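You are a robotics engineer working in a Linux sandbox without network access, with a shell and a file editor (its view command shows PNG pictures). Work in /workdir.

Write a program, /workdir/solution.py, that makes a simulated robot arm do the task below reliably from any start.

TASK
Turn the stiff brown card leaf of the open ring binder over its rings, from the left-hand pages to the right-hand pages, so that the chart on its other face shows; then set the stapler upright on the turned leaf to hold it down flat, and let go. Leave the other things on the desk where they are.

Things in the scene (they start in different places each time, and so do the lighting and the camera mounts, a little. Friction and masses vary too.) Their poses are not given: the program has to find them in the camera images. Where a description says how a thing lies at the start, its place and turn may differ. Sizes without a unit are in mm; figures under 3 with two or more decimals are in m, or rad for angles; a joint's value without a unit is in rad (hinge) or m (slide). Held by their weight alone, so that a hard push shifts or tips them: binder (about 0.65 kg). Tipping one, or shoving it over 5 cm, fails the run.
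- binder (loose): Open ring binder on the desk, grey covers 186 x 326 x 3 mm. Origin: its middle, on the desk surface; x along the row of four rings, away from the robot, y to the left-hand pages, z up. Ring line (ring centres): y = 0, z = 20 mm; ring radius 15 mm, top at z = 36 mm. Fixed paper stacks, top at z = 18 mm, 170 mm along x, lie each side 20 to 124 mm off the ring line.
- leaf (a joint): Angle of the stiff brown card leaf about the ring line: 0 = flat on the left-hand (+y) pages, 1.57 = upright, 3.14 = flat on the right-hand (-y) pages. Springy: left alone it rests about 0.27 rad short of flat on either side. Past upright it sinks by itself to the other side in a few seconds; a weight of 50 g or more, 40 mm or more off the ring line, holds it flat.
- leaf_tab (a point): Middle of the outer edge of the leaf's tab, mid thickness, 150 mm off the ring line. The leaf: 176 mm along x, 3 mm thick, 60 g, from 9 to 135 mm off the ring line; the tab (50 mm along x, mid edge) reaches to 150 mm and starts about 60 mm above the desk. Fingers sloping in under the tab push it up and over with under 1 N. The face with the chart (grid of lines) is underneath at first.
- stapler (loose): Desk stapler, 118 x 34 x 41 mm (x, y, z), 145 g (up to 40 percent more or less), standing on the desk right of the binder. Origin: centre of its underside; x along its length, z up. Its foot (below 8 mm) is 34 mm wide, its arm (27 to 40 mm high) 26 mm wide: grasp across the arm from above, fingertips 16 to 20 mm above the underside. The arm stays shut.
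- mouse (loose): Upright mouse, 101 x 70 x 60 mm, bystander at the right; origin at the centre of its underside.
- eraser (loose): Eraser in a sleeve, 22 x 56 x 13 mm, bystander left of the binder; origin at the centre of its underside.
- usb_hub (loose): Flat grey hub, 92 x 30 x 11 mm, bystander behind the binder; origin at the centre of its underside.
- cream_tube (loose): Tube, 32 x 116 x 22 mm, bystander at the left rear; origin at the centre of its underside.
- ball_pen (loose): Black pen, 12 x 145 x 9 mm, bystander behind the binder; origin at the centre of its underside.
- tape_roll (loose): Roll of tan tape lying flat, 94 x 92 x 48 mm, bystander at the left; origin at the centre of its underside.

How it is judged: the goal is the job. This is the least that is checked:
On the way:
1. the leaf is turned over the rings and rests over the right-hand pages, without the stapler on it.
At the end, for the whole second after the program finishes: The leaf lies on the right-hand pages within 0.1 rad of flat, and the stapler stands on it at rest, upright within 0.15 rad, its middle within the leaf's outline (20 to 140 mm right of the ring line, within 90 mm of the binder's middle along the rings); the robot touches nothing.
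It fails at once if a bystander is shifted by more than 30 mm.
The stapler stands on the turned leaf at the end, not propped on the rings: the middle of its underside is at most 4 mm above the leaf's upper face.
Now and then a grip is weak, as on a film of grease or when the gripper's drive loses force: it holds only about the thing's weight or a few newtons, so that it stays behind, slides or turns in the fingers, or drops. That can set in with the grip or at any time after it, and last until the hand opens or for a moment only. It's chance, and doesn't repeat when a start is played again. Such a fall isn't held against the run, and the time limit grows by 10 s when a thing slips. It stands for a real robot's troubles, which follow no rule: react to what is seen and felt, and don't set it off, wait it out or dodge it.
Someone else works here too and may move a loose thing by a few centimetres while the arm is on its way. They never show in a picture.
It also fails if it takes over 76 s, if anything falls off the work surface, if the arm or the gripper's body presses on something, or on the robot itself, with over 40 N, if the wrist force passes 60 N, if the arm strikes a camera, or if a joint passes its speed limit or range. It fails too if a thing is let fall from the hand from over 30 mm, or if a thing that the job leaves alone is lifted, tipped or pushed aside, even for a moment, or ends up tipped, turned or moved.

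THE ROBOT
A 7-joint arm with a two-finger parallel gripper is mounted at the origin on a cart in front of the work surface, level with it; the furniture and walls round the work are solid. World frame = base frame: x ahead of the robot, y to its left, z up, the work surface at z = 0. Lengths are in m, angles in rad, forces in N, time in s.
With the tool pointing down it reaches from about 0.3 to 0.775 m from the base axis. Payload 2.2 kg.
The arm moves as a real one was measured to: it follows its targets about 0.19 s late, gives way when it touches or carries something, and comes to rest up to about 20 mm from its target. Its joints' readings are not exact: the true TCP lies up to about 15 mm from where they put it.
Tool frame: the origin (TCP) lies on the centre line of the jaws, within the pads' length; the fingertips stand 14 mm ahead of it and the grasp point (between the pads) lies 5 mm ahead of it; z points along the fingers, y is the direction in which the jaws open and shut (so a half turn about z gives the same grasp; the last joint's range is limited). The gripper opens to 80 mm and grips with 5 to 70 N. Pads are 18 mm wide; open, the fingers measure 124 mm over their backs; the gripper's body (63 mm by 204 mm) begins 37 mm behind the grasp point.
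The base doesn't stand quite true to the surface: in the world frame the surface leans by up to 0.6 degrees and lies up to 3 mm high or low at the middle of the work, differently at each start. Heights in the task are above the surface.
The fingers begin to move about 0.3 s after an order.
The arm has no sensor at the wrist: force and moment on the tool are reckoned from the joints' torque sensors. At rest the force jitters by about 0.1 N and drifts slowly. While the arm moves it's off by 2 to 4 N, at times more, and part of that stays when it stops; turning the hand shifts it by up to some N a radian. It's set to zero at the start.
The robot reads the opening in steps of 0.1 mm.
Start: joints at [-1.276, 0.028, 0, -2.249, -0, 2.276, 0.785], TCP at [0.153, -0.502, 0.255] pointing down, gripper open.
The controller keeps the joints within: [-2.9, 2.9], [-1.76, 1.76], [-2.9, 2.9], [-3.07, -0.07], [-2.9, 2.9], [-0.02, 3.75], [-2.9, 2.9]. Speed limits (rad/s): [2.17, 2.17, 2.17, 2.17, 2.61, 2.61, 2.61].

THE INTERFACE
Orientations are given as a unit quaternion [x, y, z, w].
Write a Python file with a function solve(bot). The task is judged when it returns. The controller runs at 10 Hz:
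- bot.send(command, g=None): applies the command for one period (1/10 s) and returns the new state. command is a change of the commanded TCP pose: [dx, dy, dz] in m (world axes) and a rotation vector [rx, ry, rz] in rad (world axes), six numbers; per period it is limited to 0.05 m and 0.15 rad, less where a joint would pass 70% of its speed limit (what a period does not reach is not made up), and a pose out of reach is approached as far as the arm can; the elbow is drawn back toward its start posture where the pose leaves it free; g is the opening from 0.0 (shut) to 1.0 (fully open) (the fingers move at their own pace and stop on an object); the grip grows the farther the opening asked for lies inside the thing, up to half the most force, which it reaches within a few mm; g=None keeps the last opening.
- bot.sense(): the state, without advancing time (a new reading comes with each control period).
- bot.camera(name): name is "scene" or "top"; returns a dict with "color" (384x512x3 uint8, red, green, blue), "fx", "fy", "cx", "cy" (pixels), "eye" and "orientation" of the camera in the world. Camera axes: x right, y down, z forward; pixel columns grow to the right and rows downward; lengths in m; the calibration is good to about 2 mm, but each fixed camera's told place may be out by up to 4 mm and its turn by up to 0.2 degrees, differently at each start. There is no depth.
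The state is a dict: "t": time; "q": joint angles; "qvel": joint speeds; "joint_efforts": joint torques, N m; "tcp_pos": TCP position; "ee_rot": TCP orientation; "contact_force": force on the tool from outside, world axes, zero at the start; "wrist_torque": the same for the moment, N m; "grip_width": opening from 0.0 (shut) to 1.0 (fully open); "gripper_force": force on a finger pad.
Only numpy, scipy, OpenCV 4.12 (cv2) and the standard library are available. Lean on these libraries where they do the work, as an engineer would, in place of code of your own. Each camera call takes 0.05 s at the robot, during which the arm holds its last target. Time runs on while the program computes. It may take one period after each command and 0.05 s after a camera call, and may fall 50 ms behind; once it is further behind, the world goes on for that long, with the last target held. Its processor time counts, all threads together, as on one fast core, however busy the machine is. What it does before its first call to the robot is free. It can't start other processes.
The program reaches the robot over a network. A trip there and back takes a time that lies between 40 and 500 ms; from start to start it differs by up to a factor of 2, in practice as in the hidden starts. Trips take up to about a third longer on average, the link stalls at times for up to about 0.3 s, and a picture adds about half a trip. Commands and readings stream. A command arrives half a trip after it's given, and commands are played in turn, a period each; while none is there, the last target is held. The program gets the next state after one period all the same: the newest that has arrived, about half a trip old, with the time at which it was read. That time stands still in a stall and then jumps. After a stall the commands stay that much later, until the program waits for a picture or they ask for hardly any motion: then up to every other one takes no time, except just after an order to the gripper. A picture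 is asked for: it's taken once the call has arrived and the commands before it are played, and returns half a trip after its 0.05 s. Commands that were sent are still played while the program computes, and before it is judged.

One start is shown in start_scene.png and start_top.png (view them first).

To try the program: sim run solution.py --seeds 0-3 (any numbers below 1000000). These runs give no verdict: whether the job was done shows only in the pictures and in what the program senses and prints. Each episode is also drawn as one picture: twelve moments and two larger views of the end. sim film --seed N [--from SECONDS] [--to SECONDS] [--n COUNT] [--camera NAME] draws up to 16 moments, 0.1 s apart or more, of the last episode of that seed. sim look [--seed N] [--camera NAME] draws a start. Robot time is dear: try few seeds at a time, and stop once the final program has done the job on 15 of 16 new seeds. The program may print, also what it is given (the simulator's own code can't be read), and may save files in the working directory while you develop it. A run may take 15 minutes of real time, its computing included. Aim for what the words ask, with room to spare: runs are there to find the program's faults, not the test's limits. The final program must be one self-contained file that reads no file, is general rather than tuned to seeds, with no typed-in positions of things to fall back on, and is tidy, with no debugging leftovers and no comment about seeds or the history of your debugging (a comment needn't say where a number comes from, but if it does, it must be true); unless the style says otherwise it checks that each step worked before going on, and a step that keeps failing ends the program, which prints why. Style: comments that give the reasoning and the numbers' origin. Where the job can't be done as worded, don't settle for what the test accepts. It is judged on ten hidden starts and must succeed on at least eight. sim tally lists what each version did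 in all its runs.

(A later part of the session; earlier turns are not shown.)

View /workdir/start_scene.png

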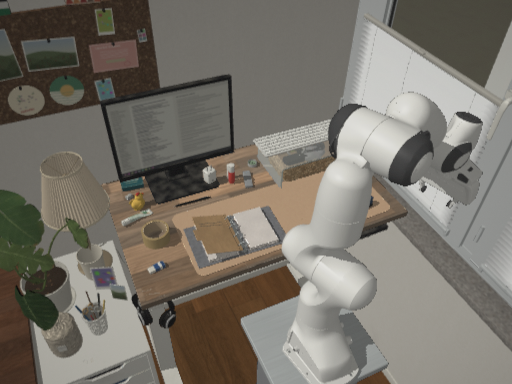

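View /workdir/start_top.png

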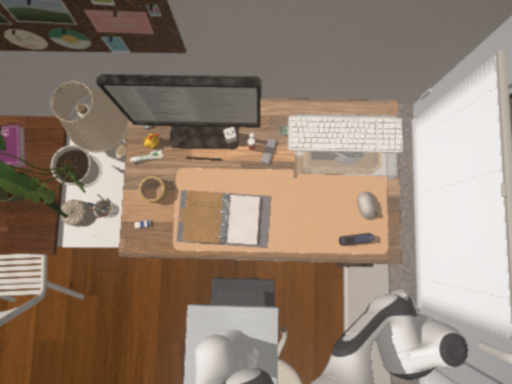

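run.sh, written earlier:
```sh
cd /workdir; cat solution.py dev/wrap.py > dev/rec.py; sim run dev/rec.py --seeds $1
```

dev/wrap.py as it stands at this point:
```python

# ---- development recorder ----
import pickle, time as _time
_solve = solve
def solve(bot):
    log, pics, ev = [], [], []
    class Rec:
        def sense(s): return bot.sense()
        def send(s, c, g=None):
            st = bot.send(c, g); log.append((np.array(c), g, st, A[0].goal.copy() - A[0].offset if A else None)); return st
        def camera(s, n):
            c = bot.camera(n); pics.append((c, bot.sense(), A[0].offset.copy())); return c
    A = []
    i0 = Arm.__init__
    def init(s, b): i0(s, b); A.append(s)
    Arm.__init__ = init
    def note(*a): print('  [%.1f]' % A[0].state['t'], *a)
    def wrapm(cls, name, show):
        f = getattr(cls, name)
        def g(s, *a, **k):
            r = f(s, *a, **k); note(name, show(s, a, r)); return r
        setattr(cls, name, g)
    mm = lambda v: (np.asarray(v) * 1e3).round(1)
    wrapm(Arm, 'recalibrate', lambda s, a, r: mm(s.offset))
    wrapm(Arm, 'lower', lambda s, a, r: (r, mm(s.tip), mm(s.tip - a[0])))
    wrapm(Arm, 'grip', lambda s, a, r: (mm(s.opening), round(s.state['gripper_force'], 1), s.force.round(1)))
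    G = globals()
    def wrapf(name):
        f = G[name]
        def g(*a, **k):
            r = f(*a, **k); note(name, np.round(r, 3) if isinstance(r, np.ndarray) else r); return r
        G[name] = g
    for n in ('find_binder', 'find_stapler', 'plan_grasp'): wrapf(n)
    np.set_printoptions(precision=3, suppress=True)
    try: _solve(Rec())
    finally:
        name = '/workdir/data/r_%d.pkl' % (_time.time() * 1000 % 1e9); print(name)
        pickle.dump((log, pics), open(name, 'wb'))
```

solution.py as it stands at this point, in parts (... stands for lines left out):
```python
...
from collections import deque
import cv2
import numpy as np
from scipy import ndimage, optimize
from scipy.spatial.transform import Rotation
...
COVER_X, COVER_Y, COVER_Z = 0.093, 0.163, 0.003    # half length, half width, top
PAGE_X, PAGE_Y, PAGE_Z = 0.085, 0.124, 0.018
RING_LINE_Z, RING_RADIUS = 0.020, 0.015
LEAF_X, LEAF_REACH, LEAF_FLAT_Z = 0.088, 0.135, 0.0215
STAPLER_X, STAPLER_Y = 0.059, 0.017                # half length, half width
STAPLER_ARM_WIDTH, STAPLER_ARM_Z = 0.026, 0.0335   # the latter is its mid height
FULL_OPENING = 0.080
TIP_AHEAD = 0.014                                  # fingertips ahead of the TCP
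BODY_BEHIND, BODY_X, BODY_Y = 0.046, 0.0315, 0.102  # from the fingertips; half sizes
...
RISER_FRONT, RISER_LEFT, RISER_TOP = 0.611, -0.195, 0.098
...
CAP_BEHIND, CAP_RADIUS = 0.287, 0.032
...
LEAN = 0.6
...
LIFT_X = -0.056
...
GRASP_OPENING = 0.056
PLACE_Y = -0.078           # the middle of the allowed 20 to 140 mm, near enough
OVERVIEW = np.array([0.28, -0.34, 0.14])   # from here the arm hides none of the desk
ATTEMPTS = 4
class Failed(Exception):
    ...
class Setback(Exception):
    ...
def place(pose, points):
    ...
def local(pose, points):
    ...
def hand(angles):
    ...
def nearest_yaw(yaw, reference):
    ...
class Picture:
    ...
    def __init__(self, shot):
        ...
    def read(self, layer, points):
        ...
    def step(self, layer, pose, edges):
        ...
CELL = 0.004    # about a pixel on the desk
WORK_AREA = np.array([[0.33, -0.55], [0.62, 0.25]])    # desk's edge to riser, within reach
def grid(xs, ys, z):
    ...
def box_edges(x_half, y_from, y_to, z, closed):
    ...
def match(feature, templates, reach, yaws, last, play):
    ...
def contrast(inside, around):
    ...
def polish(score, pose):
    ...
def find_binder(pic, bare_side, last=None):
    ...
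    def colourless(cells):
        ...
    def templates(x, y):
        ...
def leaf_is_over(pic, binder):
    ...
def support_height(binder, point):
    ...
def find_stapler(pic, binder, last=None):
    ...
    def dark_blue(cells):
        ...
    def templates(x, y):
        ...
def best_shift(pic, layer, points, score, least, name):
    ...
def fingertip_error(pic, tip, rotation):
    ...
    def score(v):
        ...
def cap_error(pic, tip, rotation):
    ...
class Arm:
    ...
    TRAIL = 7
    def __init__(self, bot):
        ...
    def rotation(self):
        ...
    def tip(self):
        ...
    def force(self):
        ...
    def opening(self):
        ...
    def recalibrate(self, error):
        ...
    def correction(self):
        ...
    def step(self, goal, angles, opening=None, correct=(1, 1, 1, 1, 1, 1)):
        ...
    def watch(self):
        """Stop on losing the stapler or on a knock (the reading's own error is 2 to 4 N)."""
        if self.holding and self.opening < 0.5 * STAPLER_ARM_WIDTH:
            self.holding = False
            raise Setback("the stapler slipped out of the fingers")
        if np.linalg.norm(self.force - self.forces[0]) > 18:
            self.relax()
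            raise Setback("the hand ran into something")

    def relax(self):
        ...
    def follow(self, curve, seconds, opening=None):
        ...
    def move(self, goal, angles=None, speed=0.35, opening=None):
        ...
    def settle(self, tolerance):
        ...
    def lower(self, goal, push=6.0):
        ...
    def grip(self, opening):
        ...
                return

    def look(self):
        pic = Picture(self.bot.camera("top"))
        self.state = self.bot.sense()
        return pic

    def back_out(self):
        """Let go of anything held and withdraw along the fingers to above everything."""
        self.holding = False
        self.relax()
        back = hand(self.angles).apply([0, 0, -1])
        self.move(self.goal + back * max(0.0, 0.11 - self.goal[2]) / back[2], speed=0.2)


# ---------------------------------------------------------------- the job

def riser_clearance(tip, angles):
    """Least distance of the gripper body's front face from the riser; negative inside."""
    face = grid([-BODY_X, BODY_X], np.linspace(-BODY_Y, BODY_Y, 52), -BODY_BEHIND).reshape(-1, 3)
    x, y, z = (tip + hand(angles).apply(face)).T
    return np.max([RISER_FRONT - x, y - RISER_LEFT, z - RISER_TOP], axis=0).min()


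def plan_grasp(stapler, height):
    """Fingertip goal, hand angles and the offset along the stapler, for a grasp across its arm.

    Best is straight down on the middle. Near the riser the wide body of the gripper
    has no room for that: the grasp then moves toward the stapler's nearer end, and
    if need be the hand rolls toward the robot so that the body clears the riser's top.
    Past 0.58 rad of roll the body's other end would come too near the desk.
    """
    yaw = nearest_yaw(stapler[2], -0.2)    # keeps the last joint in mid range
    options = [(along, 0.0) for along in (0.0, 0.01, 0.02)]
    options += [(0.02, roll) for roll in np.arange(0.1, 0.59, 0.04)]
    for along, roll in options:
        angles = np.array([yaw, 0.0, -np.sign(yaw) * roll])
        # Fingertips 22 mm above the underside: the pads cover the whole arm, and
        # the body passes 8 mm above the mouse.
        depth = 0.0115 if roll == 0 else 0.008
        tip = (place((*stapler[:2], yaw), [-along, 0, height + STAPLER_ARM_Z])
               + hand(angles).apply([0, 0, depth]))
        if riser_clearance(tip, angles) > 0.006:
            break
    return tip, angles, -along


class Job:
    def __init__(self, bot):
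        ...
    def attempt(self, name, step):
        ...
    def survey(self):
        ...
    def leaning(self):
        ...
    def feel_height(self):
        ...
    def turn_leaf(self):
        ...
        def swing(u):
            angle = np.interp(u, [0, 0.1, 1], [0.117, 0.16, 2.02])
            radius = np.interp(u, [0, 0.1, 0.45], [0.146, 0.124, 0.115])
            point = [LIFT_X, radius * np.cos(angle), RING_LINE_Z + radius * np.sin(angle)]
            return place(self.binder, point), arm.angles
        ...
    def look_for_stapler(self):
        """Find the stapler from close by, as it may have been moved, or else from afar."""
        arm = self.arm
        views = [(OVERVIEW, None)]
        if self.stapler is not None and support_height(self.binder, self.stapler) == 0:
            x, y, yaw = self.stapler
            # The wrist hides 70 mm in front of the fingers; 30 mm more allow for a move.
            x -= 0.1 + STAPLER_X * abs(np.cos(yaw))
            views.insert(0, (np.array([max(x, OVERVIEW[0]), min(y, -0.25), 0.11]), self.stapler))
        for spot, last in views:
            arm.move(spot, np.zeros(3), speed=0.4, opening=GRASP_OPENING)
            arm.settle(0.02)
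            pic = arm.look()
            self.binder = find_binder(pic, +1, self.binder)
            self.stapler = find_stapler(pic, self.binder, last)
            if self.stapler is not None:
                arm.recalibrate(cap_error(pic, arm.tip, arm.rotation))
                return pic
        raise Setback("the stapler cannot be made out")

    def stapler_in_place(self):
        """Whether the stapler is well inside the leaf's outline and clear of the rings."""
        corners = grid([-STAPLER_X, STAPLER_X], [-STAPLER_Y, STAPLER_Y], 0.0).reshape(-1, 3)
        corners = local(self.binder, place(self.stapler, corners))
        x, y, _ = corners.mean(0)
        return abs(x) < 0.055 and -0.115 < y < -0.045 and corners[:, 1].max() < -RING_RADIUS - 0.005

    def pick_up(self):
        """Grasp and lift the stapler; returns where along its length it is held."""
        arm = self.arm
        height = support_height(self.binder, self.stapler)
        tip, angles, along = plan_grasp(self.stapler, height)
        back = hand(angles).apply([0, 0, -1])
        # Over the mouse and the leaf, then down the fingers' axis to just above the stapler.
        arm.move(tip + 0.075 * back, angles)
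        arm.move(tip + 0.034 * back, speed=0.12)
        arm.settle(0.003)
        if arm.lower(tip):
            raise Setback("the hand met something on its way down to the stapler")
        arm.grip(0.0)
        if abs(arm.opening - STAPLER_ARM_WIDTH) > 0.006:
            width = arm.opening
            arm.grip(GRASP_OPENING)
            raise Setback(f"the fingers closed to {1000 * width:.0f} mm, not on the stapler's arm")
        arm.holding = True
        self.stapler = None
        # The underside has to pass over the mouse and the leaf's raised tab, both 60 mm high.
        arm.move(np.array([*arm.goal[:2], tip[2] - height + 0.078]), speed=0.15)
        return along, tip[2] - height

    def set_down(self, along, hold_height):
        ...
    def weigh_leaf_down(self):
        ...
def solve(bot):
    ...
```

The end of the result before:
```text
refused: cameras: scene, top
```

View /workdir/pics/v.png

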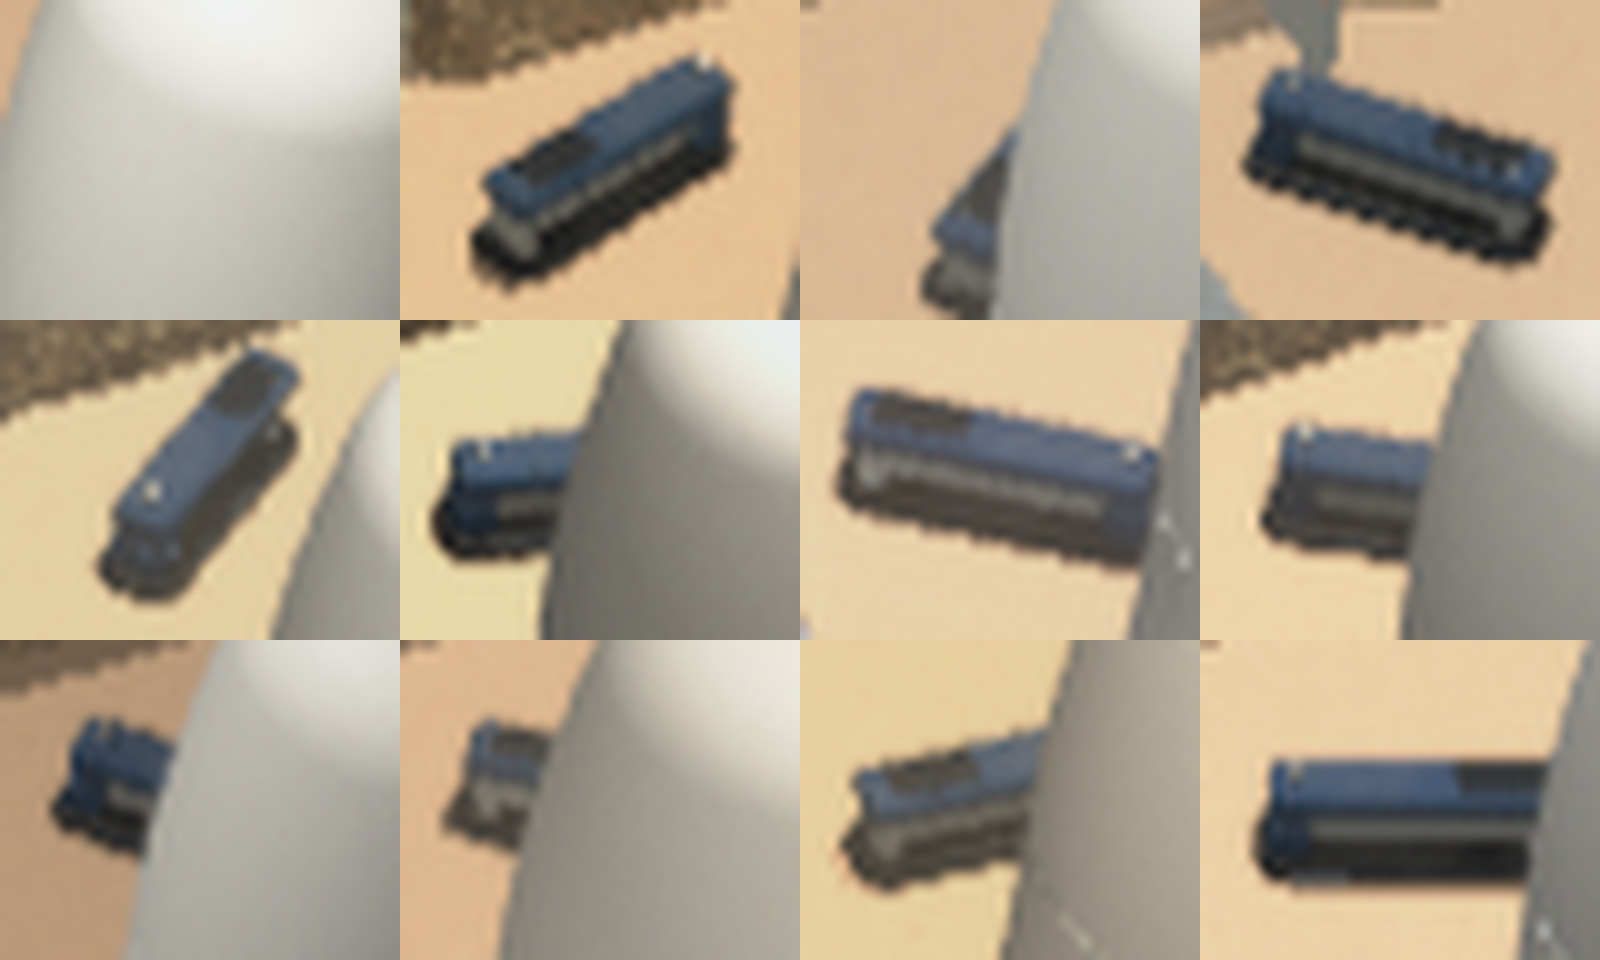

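```bash
cd /workdir; cat >> dev/wrap.py <<'E'
        f = [(round(s['t'], 1), round(s['gripper_force']), round(s['grip_width'] * 80, 1)) for _, _, s, _ in log if s['gripper_force'] > 1 and s['grip_width'] > .05]
        print('grip changes', [b for a, b in zip([(0, 0, 0)] + f, f) if abs(a[1] - b[1]) > 3 or abs(a[2] - b[2]) > .5])
E
bash dev/run.sh 8-11
```

```text
seed 8: ran (44.1 s, 0.13 s of it while the program computed)
  peaks (forces smoothed over 0.04 s; joint_speed as a share of its limit): {'wrist_N': 12.01, 'joint_speed': 0.69}; upsets: ['stapler was moved 16 mm at 6.9 s']
  printed:
      [0.2] find_binder [0.493 0.015 0.16 ]
      [5.6] recalibrate [-9.  4.  0.]
      [5.6] find_binder [0.493 0.015 0.163]
      [8.5] lower (True, array([465.9, -66.3,  24.8]), array([-0. , -0.7, 38.8]))
      [8.5] recalibrate [-9.   4.  -4.8]
      [11.3] find_binder [0.495 0.015 0.169]
      [11.3] find_stapler [ 0.471 -0.249  1.46 ]
      [21.4] find_binder [0.497 0.009 0.173]
      [21.4] find_stapler [ 0.471 -0.249  1.46 ]
      [21.4] recalibrate [-1.   0.  -4.8]
      [21.4] plan_grasp (array([ 0.471, -0.249,  0.022]), array([-1.681,  0.   ,  0.   ]), -0.0)
      [27.1] lower (False, array([ 471.1, -248.3,   23.5]), array([-0.2,  0.5,  1.5]))
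      [28.3] grip (np.float64(25.6), 35.0, array([-1.1,  2.3,  1.1]))
      [35.6] lower (True, array([505.3, -62. ,  45.3]), array([-4.8,  5.7, 21.8]))
      [36.8] grip (np.float64(56.0), 0.0, array([-0.3,  6.5, -0.1]))
      [42.7] find_binder [0.497 0.009 0.171]
      [42.7] find_stapler [ 0.499 -0.064  0.154]
      [42.7] recalibrate [-2.   0.  -4.8]
    Done: the leaf is turned and the stapler stands on it.
    /workdir/data/r_220992336.pkl
    grip changes [(28.1, 35, 25.6), (36.2, 12, 25.8)]
seed 9: ran (38.5 s, 0.13 s of it while the program computed)
  peaks (forces smoothed over 0.04 s; joint_speed as a share of its limit): {'wrist_N': 11.57, 'joint_speed': 0.44}; upsets: ['stapler was moved 22 mm at 18.6 s']
  printed:
      [0.1] find_binder [0.446 0.09  0.155]
      [5.3] recalibrate [-1.  4.  0.]
      [5.3] find_binder [0.446 0.09  0.153]
      [8.0] lower (True, array([418.3,  10.3,  24. ]), array([ 0.1,  0.1, 38. ]))
      [8.0] recalibrate [-1.  4. -4.]
      [10.6] find_binder [0.447 0.09  0.157]
      [10.6] find_stapler [ 0.495 -0.263  1.071]
      [20.2] find_binder [0.447 0.089 0.159]
      [20.2] find_stapler [ 0.476 -0.273  1.084]
      [20.2] recalibrate [ 3.  4. -4.]
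      [20.2] plan_grasp (array([ 0.476, -0.273,  0.022]), array([ 1.084,  0.   , -0.   ]), -0.0)
      [24.6] lower (False, array([ 475.8, -273.1,   22.9]), array([-0.5, -0.3,  0.9]))
      [25.8] grip (np.float64(25.5), 35.0, array([-3.6,  1.6, -0.3]))
      [32.5] lower (True, array([461.7,  12.1,  40.9]), array([ 2.8, -0.1, 17.4]))
      [33.7] grip (np.float64(56.0), 0.0, array([-0.7,  0.2, -2.4]))
      [37.1] find_binder [0.447 0.089 0.159]
      [37.1] find_stapler [0.458 0.011 0.176]
      [37.1] recalibrate [ 4.  4. -4.]
    Done: the leaf is turned and the stapler stands on it.
    /workdir/data/r_220979898.pkl
    grip changes [(25.5, 35, 25.5)]
seed 10: ran (39.52 s, 0.07 s of it while the program computed)
  peaks (forces smoothed over 0.04 s; joint_speed as a share of its limit): {'wrist_N': 12.75, 'joint_speed': 0.51}
  printed:
      [0.2] find_binder [ 0.537 -0.037 -0.198]
      [5.2] recalibrate [-5.  6.  0.]
      [5.2] find_binder [ 0.537 -0.038 -0.198]
      [8.0] lower (True, array([ 484.9, -103.3,   27.1]), array([ 1.4,  0.1, 41.1]))
      [8.0] recalibrate [-5.   6.  -7.1]
      [10.7] find_binder [ 0.537 -0.038 -0.193]
      [10.7] find_stapler [ 0.502 -0.339  0.841]
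      [20.8] find_binder [ 0.538 -0.039 -0.197]
      [20.8] find_stapler [ 0.502 -0.339  0.84 ]
      [20.8] recalibrate [-1.   1.  -7.1]
      [20.8] plan_grasp (array([ 0.502, -0.339,  0.022]), array([ 0.84,  0.  , -0.  ]), -0.0)
      [25.3] lower (False, array([ 501.6, -338.8,   22.4]), array([-0.2, -0.1,  0.4]))
      [26.5] grip (np.float64(25.6), 35.0, array([ 0.9, -1.6, -0.6]))
      [33.5] lower (True, array([ 525.1, -116.4,   43.8]), array([ 1.9, -0.8, 20.3]))
      [34.8] grip (np.float64(56.0), 0.0, array([-0.4, -3. ,  0.6]))
      [38.0] find_binder [ 0.539 -0.039 -0.194]
      [38.0] find_stapler [ 0.517 -0.11   2.969]
      [38.0] recalibrate [-1.   1.  -7.1]
    Done: the leaf is turned and the stapler stands on it.
    /workdir/data/r_220926095.pkl
    grip changes [(26.2, 35, 25.6)]
seed 11: ran (36.53 s, 0.14 s of it while the program computed)
  peaks (forces smoothed over 0.04 s; joint_speed as a share of its limit): {'wrist_N': 12.56, 'joint_speed': 0.44}
  printed:
      [0.2] find_binder [ 0.481 -0.025 -0.266]
      [5.2] recalibrate [-11.   4.   0.]
      [5.2] find_binder [ 0.481 -0.025 -0.262]
      [8.1] lower (True, array([421.4, -87.6,  21.2]), array([-1.2, -0.4, 35.2]))
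      [8.1] recalibrate [-11.    4.   -1.2]
      [10.7] find_binder [ 0.481 -0.025 -0.265]
      [10.7] find_stapler [ 0.495 -0.335  0.659]
      [19.6] find_binder [ 0.481 -0.027 -0.262]
      [19.6] find_stapler [ 0.495 -0.335  0.659]
      [19.6] recalibrate [-6.   1.  -1.2]
      [19.6] plan_grasp (array([ 0.495, -0.335,  0.022]), array([ 0.659,  0.   , -0.   ]), -0.0)
      [23.6] lower (False, array([ 494.6, -335.2,   23. ]), array([-0.1, -0.3,  1. ]))
      [24.6] grip (np.float64(25.6), 34.9, array([0.3, 1.5, 1.2]))
      [30.9] lower (True, array([ 462.2, -103.6,   41.8]), array([ 1.8, -1.6, 18.3]))
      [32.0] grip (np.float64(56.0), 0.0, array([1.4, 0.1, 0.7]))
      [35.1] find_binder [ 0.481 -0.027 -0.261]
      [35.1] find_stapler [ 0.458 -0.104  2.881]
      [35.1] recalibrate [-5.   1.  -1.2]
    Done: the leaf is turned and the stapler stands on it.
    /workdir/data/r_220945026.pkl
    grip changes [(24.4, 35, 25.6)]
seed 8 drawn, picture: /workdir/pics/film_23_8.png
seed 9 drawn, picture: /workdir/pics/film_23_9.png
seed 10 drawn, picture: /workdir/pics/film_23_10.png
seed 11 drawn, picture: /workdir/pics/film_23_11.png
4 run
```

```bash
cd /workdir; cat > dev/sw.py <<'E'
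import pickle,sys,numpy as np
sys.path.insert(0,'.')
from solution import *
np.set_printoptions(suppress=True,linewidth=170)
log,pics=pickle.load(open(sys.argv[1],'rb'))
c,s0,off=pics[2]; b=find_binder(Picture(c),-1,find_binder(Picture(pics[0][0]),-1))
for c,g,s,goal in log:
    if s0['t']+1<=s['t']<=s0['t']+float(sys.argv[2]):
        tip=s['tcp_pos']+Rotation.from_quat(s['ee_rot']).apply([0,0,.014])
        print('%.2f'%s['t'],(local(b,goal+off)*1e3).round(1),(local(b,tip+off)*1e3).round(1),local((0,0,b[2]),s['contact_force']-s0['contact_force']).round(1))
E
python3 dev/sw.py data/r_220992336.pkl 6; bash dev/run.sh 1 | grep -v find_b
```

```text
12.30 [-56.2 155.1  51.4] [-58.  162.6  68.1] [-0.2 -0.4  1.1]
12.38 [-56.1 151.9  46.8] [-58.3 160.1  63.7] [ 0.2 -1.   1.3]
12.50 [-56.  149.1  42.8] [-58.5 156.5  57.2] [-0.2 -1.2  0.4]
12.59 [-56.  146.9  39.7] [-58.4 153.7  52.3] [-0.1 -1.2  0.3]
12.71 [-56.  145.5  37.7] [-58.2 150.5  46.5] [ 0.4 -1.   0.1]
12.80 [-56. 145.  37.] [-58.  148.5  42.7] [ 0.3 -0.7 -0. ]
12.91 [-56. 145.  37.] [-57.8 146.7  39.2] [-0.4  0.5  0. ]
12.98 [-56. 145.  37.] [-57.7 146.   37.7] [ 0.1 -0.1 -0.4]
13.11 [-56. 145.  37.] [-57.4 145.8  36.6] [-0.1 -0.  -0.8]
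13.17 [-56. 145.  37.] [-57.1 146.   36.5] [ 0.  -0.1 -0.7]
13.31 [-56. 145.  37.] [-56.5 146.4  36.8] [ 0.3 -0.3 -1.1]
13.39 [-56.  144.5  37.1] [-56.1 146.5  37. ] [ 0.1 -1.  -0.9]
13.46 [-56.  143.   37.4] [-55.8 146.6  37.1] [ 0.4 -0.8 -0.7]
13.59 [-56.  140.5  37.7] [-55.1 146.4  37.3] [ 0.1 -0.7 -0.3]
13.69 [-56.  137.2  38.2] [-54.5 145.8  37.5] [ 0.   0.2 -0.5]
13.79 [-56.  133.1  38.7] [-53.5 144.3  37.7] [-0.6  1.1 -0. ]
13.89 [-56.  128.3  39.2] [-52.2 142.   38. ] [-0.3 -0.1 -0.4]
14.00 [-56.  122.7  39.7] [-51.  138.2  38.2] [ 0.3  0.4 -0.8]
14.10 [-56.  120.5  46.2] [-50.4 133.8  37.9] [-0.2  0.4  0.1]
14.17 [-56.  117.9  53.4] [-50.2 130.7  37.6] [-0.4 -0.2  0.1]
14.31 [-56.  114.6  61. ] [-50.2 125.7  37.1] [-0.4  0.8  0.2]
14.40 [-56.  110.6  68.6] [-49.9 124.   38.6] [ 0.2 -0.  -0.6]
14.46 [-56.  105.8  76.3] [-49.7 123.2  40.6] [-0.1  1.  -0.3]
14.60 [-56.  100.3  83.9] [-49.5 120.2  48.6] [-0.2  1.3 -0.7]
14.69 [-56.   94.   91.2] [-49.5 117.2  55.4] [-0.5 -0.   0.7]
14.75 [-56.  87.  98.] [-49.5 114.8  60. ] [-0.2 -0.8 -0.7]
14.90 [-56.   79.4 104.3] [-49.9 107.2  72.6] [-0.8  0.2 -0.3]
15.00 [-56.   71.4 110.1] [-50.7 101.1  80.4] [-1.6  0.2  0.3]
15.11 [-56.   63.4 115.9] [-51.7  93.5  87.8] [-0.4 -0.6  1.2]
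15.20 [-56.   54.9 121. ] [-52.5  86.4  93.6] [0.2 0.6 1. ]
15.28 [-56.   46.1 125.3] [-53.3  79.6  98.5] [-0.7  0.2  0.8]
15.40 [-56.   37.1 128.9] [-54.3  69.9 105.2] [-0.4 -0.5 -1.6]
15.51 [-56.   27.9 131.6] [-55.1  60.7 111. ] [-0.4  0.7 -0.1]
15.61 [-56.   18.8 133.4] [-55.8  52.1 115.7] [ 0.1  0.2 -0.5]
15.69 [-56.    9.9 134.6] [-56.3  44.7 119.2] [-0.3 -0.3 -0.7]
15.80 [-56.    1.3 135. ] [-57.1  34.9 123. ] [-0.1  0.3  1.2]
15.91 [-56.   -6.8 134.8] [-57.9  25.1 126.1] [ 0.6 -0.1 -0.3]
16.00 [-56.  -14.5 134.1] [-58.5  17.  128.2] [ 0.4 -0.3 -0.4]
16.09 [-56.  -21.5 133. ] [-59.1   9.1 129.8] [-0.7 -1.3 -0.2]
16.21 [-56.  -27.9 131.6] [-59.8  -0.6 131.3] [-1.8 -1.4  0.1]
16.31 [-56.  -33.6 130. ] [-60.3  -8.4 132. ] [-1.3 -1.1  0.2]
16.41 [-56.  -38.4 128.4] [-60.5 -15.4 132.3] [-0.4  0.1  0. ]
16.51 [-56.  -42.5 126.9] [-60.5 -21.7 132.4] [-0.1  0.5  0.3]
16.60 [-56.  -45.7 125.5] [-60.5 -26.9 132.4] [ 0.7  0.6 -0.2]
16.70 [-56.  -48.  124.5] [-60.4 -32.  132.3] [ 0.6 -0.9  1.1]
16.79 [-56.  -49.5 123.8] [-60.4 -35.9 132.2] [-1.1 -0.  -0.1]
seed 1: ran (40.03 s, 0.13 s of it while the program computed)
  peaks (forces smoothed over 0.04 s; joint_speed as a share of its limit): {'wrist_N': 10.5, 'joint_speed': 0.71}
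  printed:
      [5.2] recalibrate [-10.   9.   0.]
      [7.9] lower (True, array([488.8, -68.2,  25.6]), array([-0.3, -0.6, 39.6]))
      [7.9] recalibrate [-10.    9.   -5.6]
      [10.3] find_stapler [ 0.549 -0.268  1.813]
      [19.7] find_stapler [ 0.549 -0.268  1.814]
      [19.7] recalibrate [-3.   5.  -5.6]
      [19.7] plan_grasp (array([ 0.548, -0.248,  0.026]), array([-1.328,  0.   ,  0.5  ]), -0.02)
      [24.9] lower (False, array([ 547.1, -248.3,   26.7]), array([-0.7, -0.4,  0.2]))
      [25.9] grip (np.float64(27.4), 34.8, array([-0.8,  2.2,  0.7]))
      [32.0] lower (True, array([547.2, -55.8,  50.4]), array([-1.7,  1.3, 22.5]))
      [33.1] grip (np.float64(56.0), 0.2, array([-5. ,  2. ,  0.2]))
      [38.6] find_stapler [ 0.519 -0.047  0.129]
      [38.6] recalibrate [-3.   6.  -5.6]
    Done: the leaf is turned and the stapler stands on it.
    /workdir/data/r_221156514.pkl
    grip changes [(25.7, 35, 27.6)]
seed 1 drawn, picture: /workdir/pics/film_24_1.png
1 run
```

```bash
cd /workdir; cat > dev/ov.py <<'E'
import pickle,sys,numpy as np
sys.path.insert(0,'.')
from solution import *
rows=[]
for f in sys.argv[1:]:
    log,pics=pickle.load(open(f,'rb')); b=find_binder(Picture(pics[0][0]),-1); row=[]
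    for c,s,off in [pics[0],pics[2],pics[-2],pics[-1]]:
        pic=Picture(c); P=place(b,grid(np.arange(.12,-.12,-.0008),np.arange(.19,-.19,-.0008),.003).reshape(-1,3))
        im=np.stack([pic.read(c['color'][...,k],P) for k in(2,1,0)],-1).reshape(300,475,3).copy()
        cv2.rectangle(im,(34,34),(441,266),(0,255,0)); row.append(im)
    rows.append(np.hstack(row))
cv2.imwrite('pics/v.png',np.vstack(rows))
E
python3 dev/ov.py data/r_220992336.pkl data/r_221156514.pkl data/r_220945026.pkl
```

View /workdir/pics/v.png

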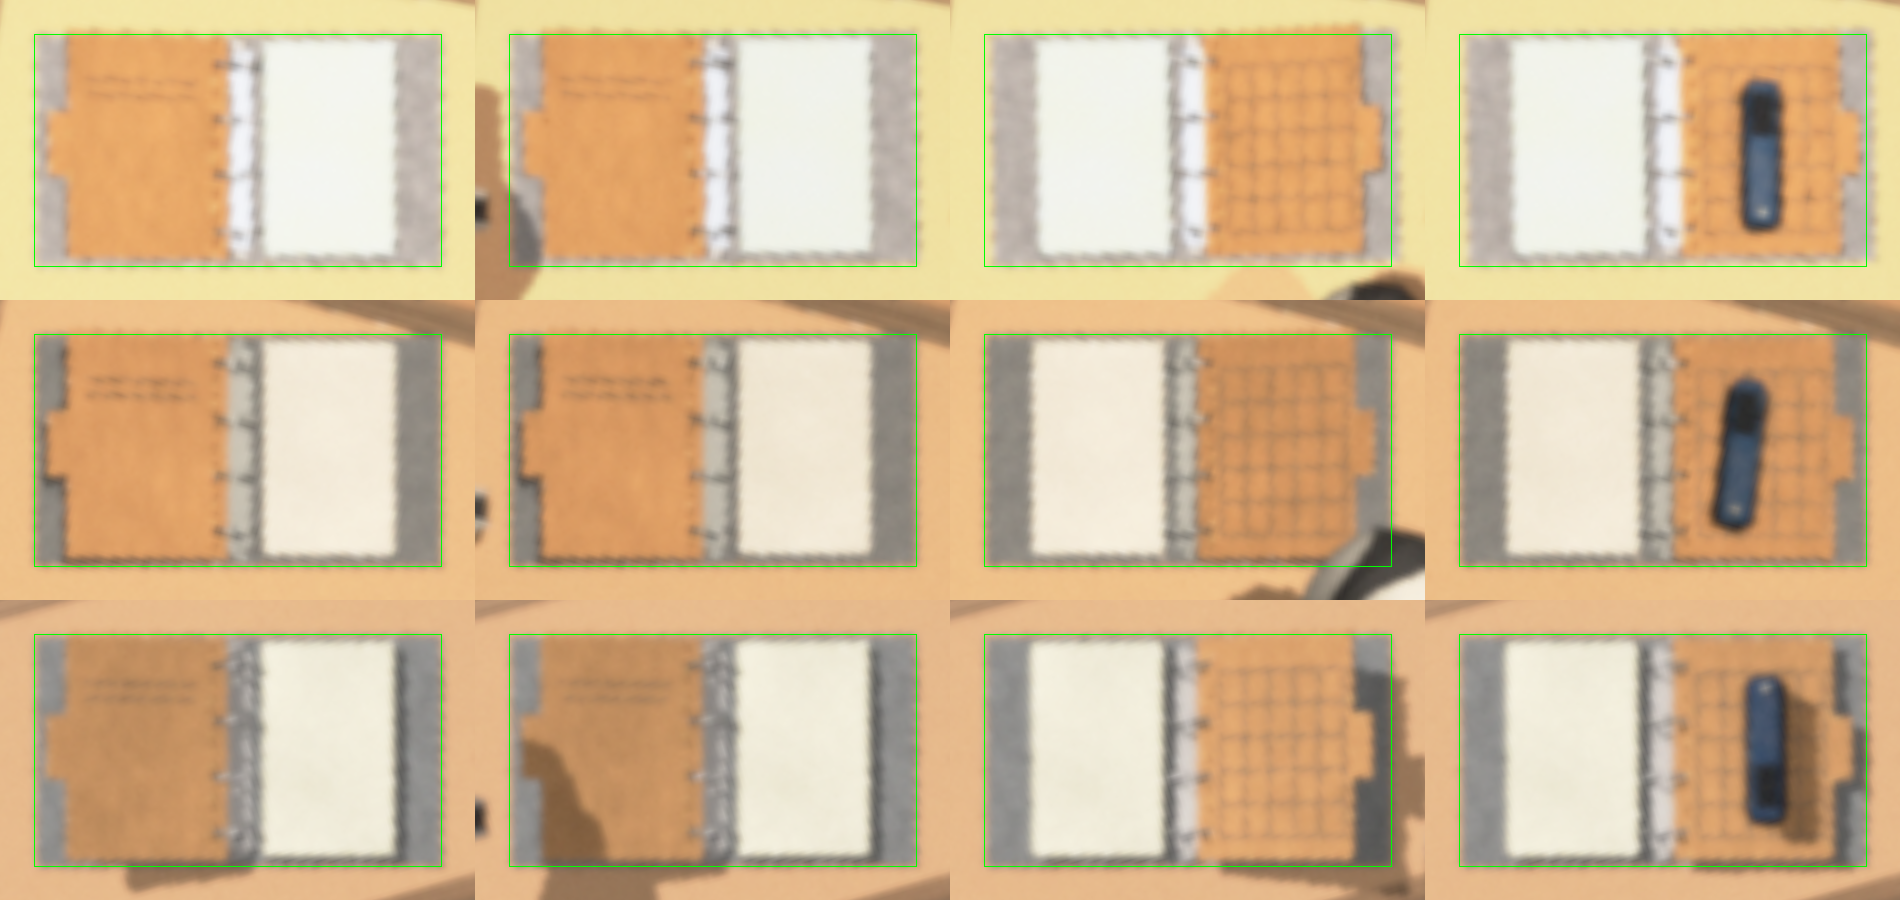

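```bash
cd /workdir; python3 - <<'E'
s=open('solution.py').read()
def rep(a,b):
    global s
    assert s.count(a)==1,a
    s=s.replace(a,b)
rep('''        if np.linalg.norm(self.force - self.forces[0]) > 18:
''','''        earlier = self.forces[0]
        if np.linalg.norm(self.force - earlier) > 18 and np.linalg.norm(self.force) > np.linalg.norm(earlier):
''')
rep('''    def back_out(self):
        """Let go of anything held and withdraw along the fingers to above everything."""
        self.holding = False
        self.relax()
''','''    def release(self):
        self.holding = False
        self.grip(GRASP_OPENING)

    def back_out(self):
        """Withdraw along the fingers to above everything, putting down first what is held."""
        self.relax()
        if self.holding:
            self.lower(np.array([*self.goal[:2], 0.005]))
            self.release()
''')
rep('def plan_grasp(stapler, height):','def plan_grasp(stapler, binder):')
rep('''    yaw = nearest_yaw(stapler[2], -0.2)    # keeps the last joint in mid range
''','''    height = support_height(binder, stapler)
    yaw = nearest_yaw(stapler[2], binder[2])    # at most a quarter turn to come
''')
rep('''        angles = np.array([yaw, 0.0, -np.sign(yaw) * roll])''','''        angles = np.array([yaw, 0.0, -np.sign(yaw) * roll])''')
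rep('''        tip = (place((*stapler[:2], yaw), [-along, 0, height + STAPLER_ARM_Z])
               + hand(angles).apply([0, 0, depth]))
        if riser_clearance(tip, angles) > 0.006:
            break
    return tip, angles, -along
''','''        hold = [-along, 0, STAPLER_ARM_Z] + hand(angles * [0, 0, 1]).apply([0, 0, depth])
        tip = place((*stapler[:2], yaw), hold + [0, 0, height])
        if riser_clearance(tip, angles) > 0.006:
            break
    return tip, angles, hold
''')
rep('"""Fingertip goal, hand angles and the offset along the stapler, for a grasp across its arm.','"""Fingertip goal, hand angles and the fingertips\' place in the stapler\'s frame.')
rep('[0.146, 0.124, 0.115])','[0.146, 0.128, 0.115])'); rep('[0, 0.1, 0.45]','[0, 0.1, 0.55]')
a=s.index('    def pick_up'); b=s.index('def solve')
s=s[:a]+'''    def close_on_stapler(self):
        """Shut the fingers on the stapler's arm; a grip that feels weak is taken again."""
        arm = self.arm
        for _ in range(ATTEMPTS):
            arm.grip(0.0)
            width, force = arm.opening, arm.state["gripper_force"]
            on_arm = abs(width - STAPLER_ARM_WIDTH) < 0.005
            if on_arm and force > 20:    # a sound grip gives 35 N
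                arm.holding = True
                return
            arm.grip(GRASP_OPENING)
            if not on_arm:
                raise Setback(f"the fingers closed to {1000 * width:.0f} mm, not on the stapler's arm")
            print(f"{arm.state['t']:.1f} s: the grip had only {force:.0f} N; gripping again")
        raise Setback("the grip stays weak")

    def pick_up(self):
        """Grasp and lift the stapler; returns the fingertips' place in its frame."""
        arm = self.arm
        tip, angles, hold = plan_grasp(self.stapler, self.binder)
        back = hand(angles).apply([0, 0, -1])
        # Over the mouse and the leaf, then down the fingers' axis to just above the stapler.
        arm.move(tip + 0.075 * back, angles)
        arm.move(tip + 0.034 * back, speed=0.12)
        arm.settle(0.003)
        if arm.lower(tip):
            raise Setback("the hand met something on its way down to the stapler")
        self.close_on_stapler()
        self.stapler = None
        # The underside has to pass over the mouse and the leaf's raised tab, both 60 mm high.
        arm.move(np.array([*arm.goal[:2], hold[2] + 0.08]), speed=0.15)
        return hold

    def set_down(self, hold):
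        """Lower the stapler onto the leaf, along the rings, until it bears; then let go."""
        arm = self.arm
        # Rolled jaws hold the upright stapler by two edges of its arm, so the roll is kept,
        # unless they have shut to the arm's own width, having rolled it square to them.
        roll = arm.angles[2] if arm.opening > STAPLER_ARM_WIDTH + 0.0002 else 0.0
        angles = np.array([self.binder[2], 0.0, roll])
        for x in (0.0, -0.01, -0.02, -0.03):
            tip = place(self.binder, hold + [x, PLACE_Y, LEAF_FLAT_Z])
            if riser_clearance(tip, angles) > 0.006:
                break
        arm.move(np.array([*tip[:2], arm.goal[2]]), angles, speed=0.25)
        arm.move(tip + [0, 0, 0.028], speed=0.1)
        arm.settle(0.008)
        if not arm.lower(tip - [0, 0, 0.02]):
            raise Setback("the leaf was not felt under the stapler")
        arm.release()
        arm.back_out()

    def weigh_leaf_down(self):
        self.look_for_stapler()
        if not self.stapler_in_place():
            self.set_down(self.pick_up())
            self.look_for_stapler()
            if not self.stapler_in_place():
                raise Setback("the stapler does not stand where it should")


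'''+s[b:]
rep("                return pic\n","                return\n")
rep("abs(x) < 0.055 and -0.115 < y < -0.045","abs(x) < 0.065 and -0.12 < y < -0.04")
open('solution.py','w').write(s)
w=open('dev/wrap.py').read()
w=w.replace("    for n in ('find_binder', 'find_stapler', 'plan_grasp'): wrapf(n)","""    for n in ('find_binder', 'find_stapler', 'plan_grasp'): wrapf(n)
    bs = best_shift
    def bs2(pic, layer, points, score, least, name):
        def sc(v):
            r = score(v); note(name, 'score %.2f' % r.max()); return r
        return bs(pic, layer, points, sc, least, name)
    G['best_shift'] = bs2""")
open('dev/wrap.py','w').write(w)
E
cat > dev/runq.sh <<'E'
bash /workdir/dev/run.sh $1 > /workdir/dev/last.txt; cat /workdir/dev/last.txt >> /workdir/dev/all.txt
grep -v -e recalibrate -e 'drawn' -e ' grip (' /workdir/dev/last.txt | sed 's/np.float64//g; s/array//g; s/ (forces smoothed.*limit)//'
E
for s in 4 13 24 29; do bash dev/runq.sh $s; done
```

```text
seed 4: ran (40.09 s, 0.12 s of it while the program computed)
  peaks: {'wrist_N': 13.6, 'joint_speed': 0.38}
  printed:
      [0.2] find_binder [ 0.507  0.126 -0.237]
      [5.0] fingertips score 0.57
      [5.0] find_binder [ 0.507  0.126 -0.239]
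      [7.9] lower (True, ([450.1,  62.8,  27.9]), ([-0.1, -0.2, 41.9]))
      [10.6] find_binder [ 0.507  0.127 -0.234]
      [10.6] find_stapler [ 0.549 -0.326  2.106]
      [20.8] find_binder [ 0.507  0.125 -0.236]
      [20.8] find_stapler [ 0.549 -0.326  2.103]
      [20.8] wrist cap score 0.83
      [20.8] plan_grasp (([ 0.542, -0.307,  0.026]), ([-1.039,  0.   ,  0.46 ]), ([-0.02 ,  0.004,  0.026]))
      [25.5] lower (False, ([ 542.2, -306.8,   26.9]), ([ 0. , -0. ,  0.6]))
      [33.8] lower (True, ([471.3,  57.6,  46.7]), ([ 1.4,  0.2, 18.9]))
      [38.7] find_binder [ 0.507  0.125 -0.236]
      [38.7] find_stapler [0.49  0.051 2.918]
      [38.7] wrist cap score 0.68
    Done: the leaf is turned and the stapler stands on it.
    /workdir/data/r_221370090.pkl
    grip changes [(26.2, 2, 28.9), (26.4, 35, 27.4)]
1 run
seed 13: ran (50.56 s, 0.07 s of it while the program computed)
  peaks: {'wrist_N': 18.51, 'joint_speed': 0.71}; upsets: ['stapler was moved 32 mm at 18.4 s']
  printed:
      [0.2] find_binder [ 0.551  0.09  -0.137]
      [5.0] fingertips score 0.55
      [5.0] find_binder [ 0.551  0.09  -0.137]
      [8.1] lower (True, ([501.6,  20.9,  26. ]), ([ 0.2, -0.4, 40. ]))
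      [10.8] find_binder [ 0.551  0.09  -0.137]
      [10.8] find_stapler [ 0.581 -0.313  1.436]
      [21.3] find_binder [ 0.552  0.09  -0.133]
      [21.3] find_stapler [ 0.562 -0.341  1.425]
      [21.3] wrist cap score 0.78
      [21.3] plan_grasp (([ 0.564, -0.362,  0.027]), ([ 1.425,  0.   , -0.54 ]), ([-0.02 , -0.004,  0.027]))
      [29.4] lower (False, ([ 564.9, -363.7,   27.9]), ([ 1.4, -2. ,  1.3]))
      [40.5] lower (False, ([522.3,   9.6,  30.9]), ([ 1.4, -2. ,  2.7]))
    40.5 s, placing the stapler: the leaf was not felt under the stapler
      [41.3] lower (True, ([526.6,   8.2,  30.2]), ([ 4.3, -1.4, 25.2]))
    46.5 s, placing the stapler: the binder cannot be made out
    47.8 s, placing the stapler: the binder cannot be made out
    48.8 s, placing the stapler: the binder cannot be made out
    Stopped: placing the stapler went wrong 4 times
    /workdir/data/r_221526986.pkl
    grip changes [(30.3, 1, 30.6), (30.4, 35, 27.4), (42.0, 4, 30.7), (42.1, 4, 42.9), (42.2, 4, 53.1), (42.4, 4, 55.6)]
1 run
seed 24: ran (40.21 s, 0.11 s of it while the program computed)
  peaks: {'wrist_N': 14.9, 'joint_speed': 0.3}; upsets: ['stapler was moved 35 mm at 18.1 s']
  printed:
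      [0.2] find_binder [ 0.457 -0.035  0.002]
      [5.0] fingertips score 0.75
      [5.0] find_binder [ 0.458 -0.035  0.001]
      [7.9] lower (True, ([ 417.8, -109.6,   24.3]), ([ 0.1,  0.4, 38.3]))
      [10.6] find_binder [ 0.46  -0.035  0.004]
      [10.6] find_stapler [ 0.557 -0.361  1.99 ]
      [20.4] find_binder [ 0.46  -0.038  0.022]
      [20.4] find_stapler [ 0.524 -0.375  2.02 ]
      [20.4] wrist cap score 0.76
      [20.4] plan_grasp (([ 0.518, -0.355,  0.026]), ([-1.121,  0.   ,  0.34 ]), ([-0.02 ,  0.003,  0.026]))
      [25.6] lower (False, ([ 516.2, -355. ,   27. ]), ([-1.5,  0.4,  1.1]))
      [34.4] lower (True, ([ 441.6, -113.4,   47.2]), ([ 0.1,  0.4, 19.7]))
      [38.8] find_binder [ 0.46  -0.038  0.022]
      [38.8] find_stapler [ 0.461 -0.113  3.168]
      [38.8] wrist cap score 0.67
    Done: the leaf is turned and the stapler stands on it.
    /workdir/data/r_221674173.pkl
    grip changes [(26.6, 35, 27.3)]
1 run
seed 29: ran (38.04 s, 0.14 s of it while the program computed)
  peaks: {'wrist_N': 14.36, 'joint_speed': 0.33}
  printed:
      [0.2] find_binder [ 0.488  0.004 -0.129]
      [5.3] fingertips score 0.71
      [5.3] find_binder [ 0.488  0.004 -0.129]
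      [8.2] lower (True, ([436.7, -65.5,  25.2]), ([-1.8, -0.2, 39.2]))
      [11.1] find_binder [ 0.488  0.004 -0.127]
      [11.1] find_stapler [ 0.491 -0.401  0.242]
      [20.4] find_binder [ 0.488  0.001 -0.124]
      [20.4] find_stapler [ 0.492 -0.401  0.242]
      [20.4] wrist cap score 0.78
      [20.4] plan_grasp (([ 0.492, -0.401,  0.022]), ([ 0.242,  0.   , -0.   ]), ([ 0.   , -0.   ,  0.022]))
      [24.7] lower (False, ([ 491.4, -401.5,   22.9]), ([-0.2, -0.2,  0.9]))
      [32.2] lower (True, ([480.5, -76.9,  39.5]), ([ 2.5, -0.7, 16. ]))
      [36.6] find_binder [ 0.488  0.001 -0.122]
      [36.6] find_stapler [ 0.477 -0.075  3.019]
      [36.6] wrist cap score 0.82
    Done: the leaf is turned and the stapler stands on it.
    /workdir/data/r_221847137.pkl
    grip changes [(25.7, 35, 25.5)]
1 run
```

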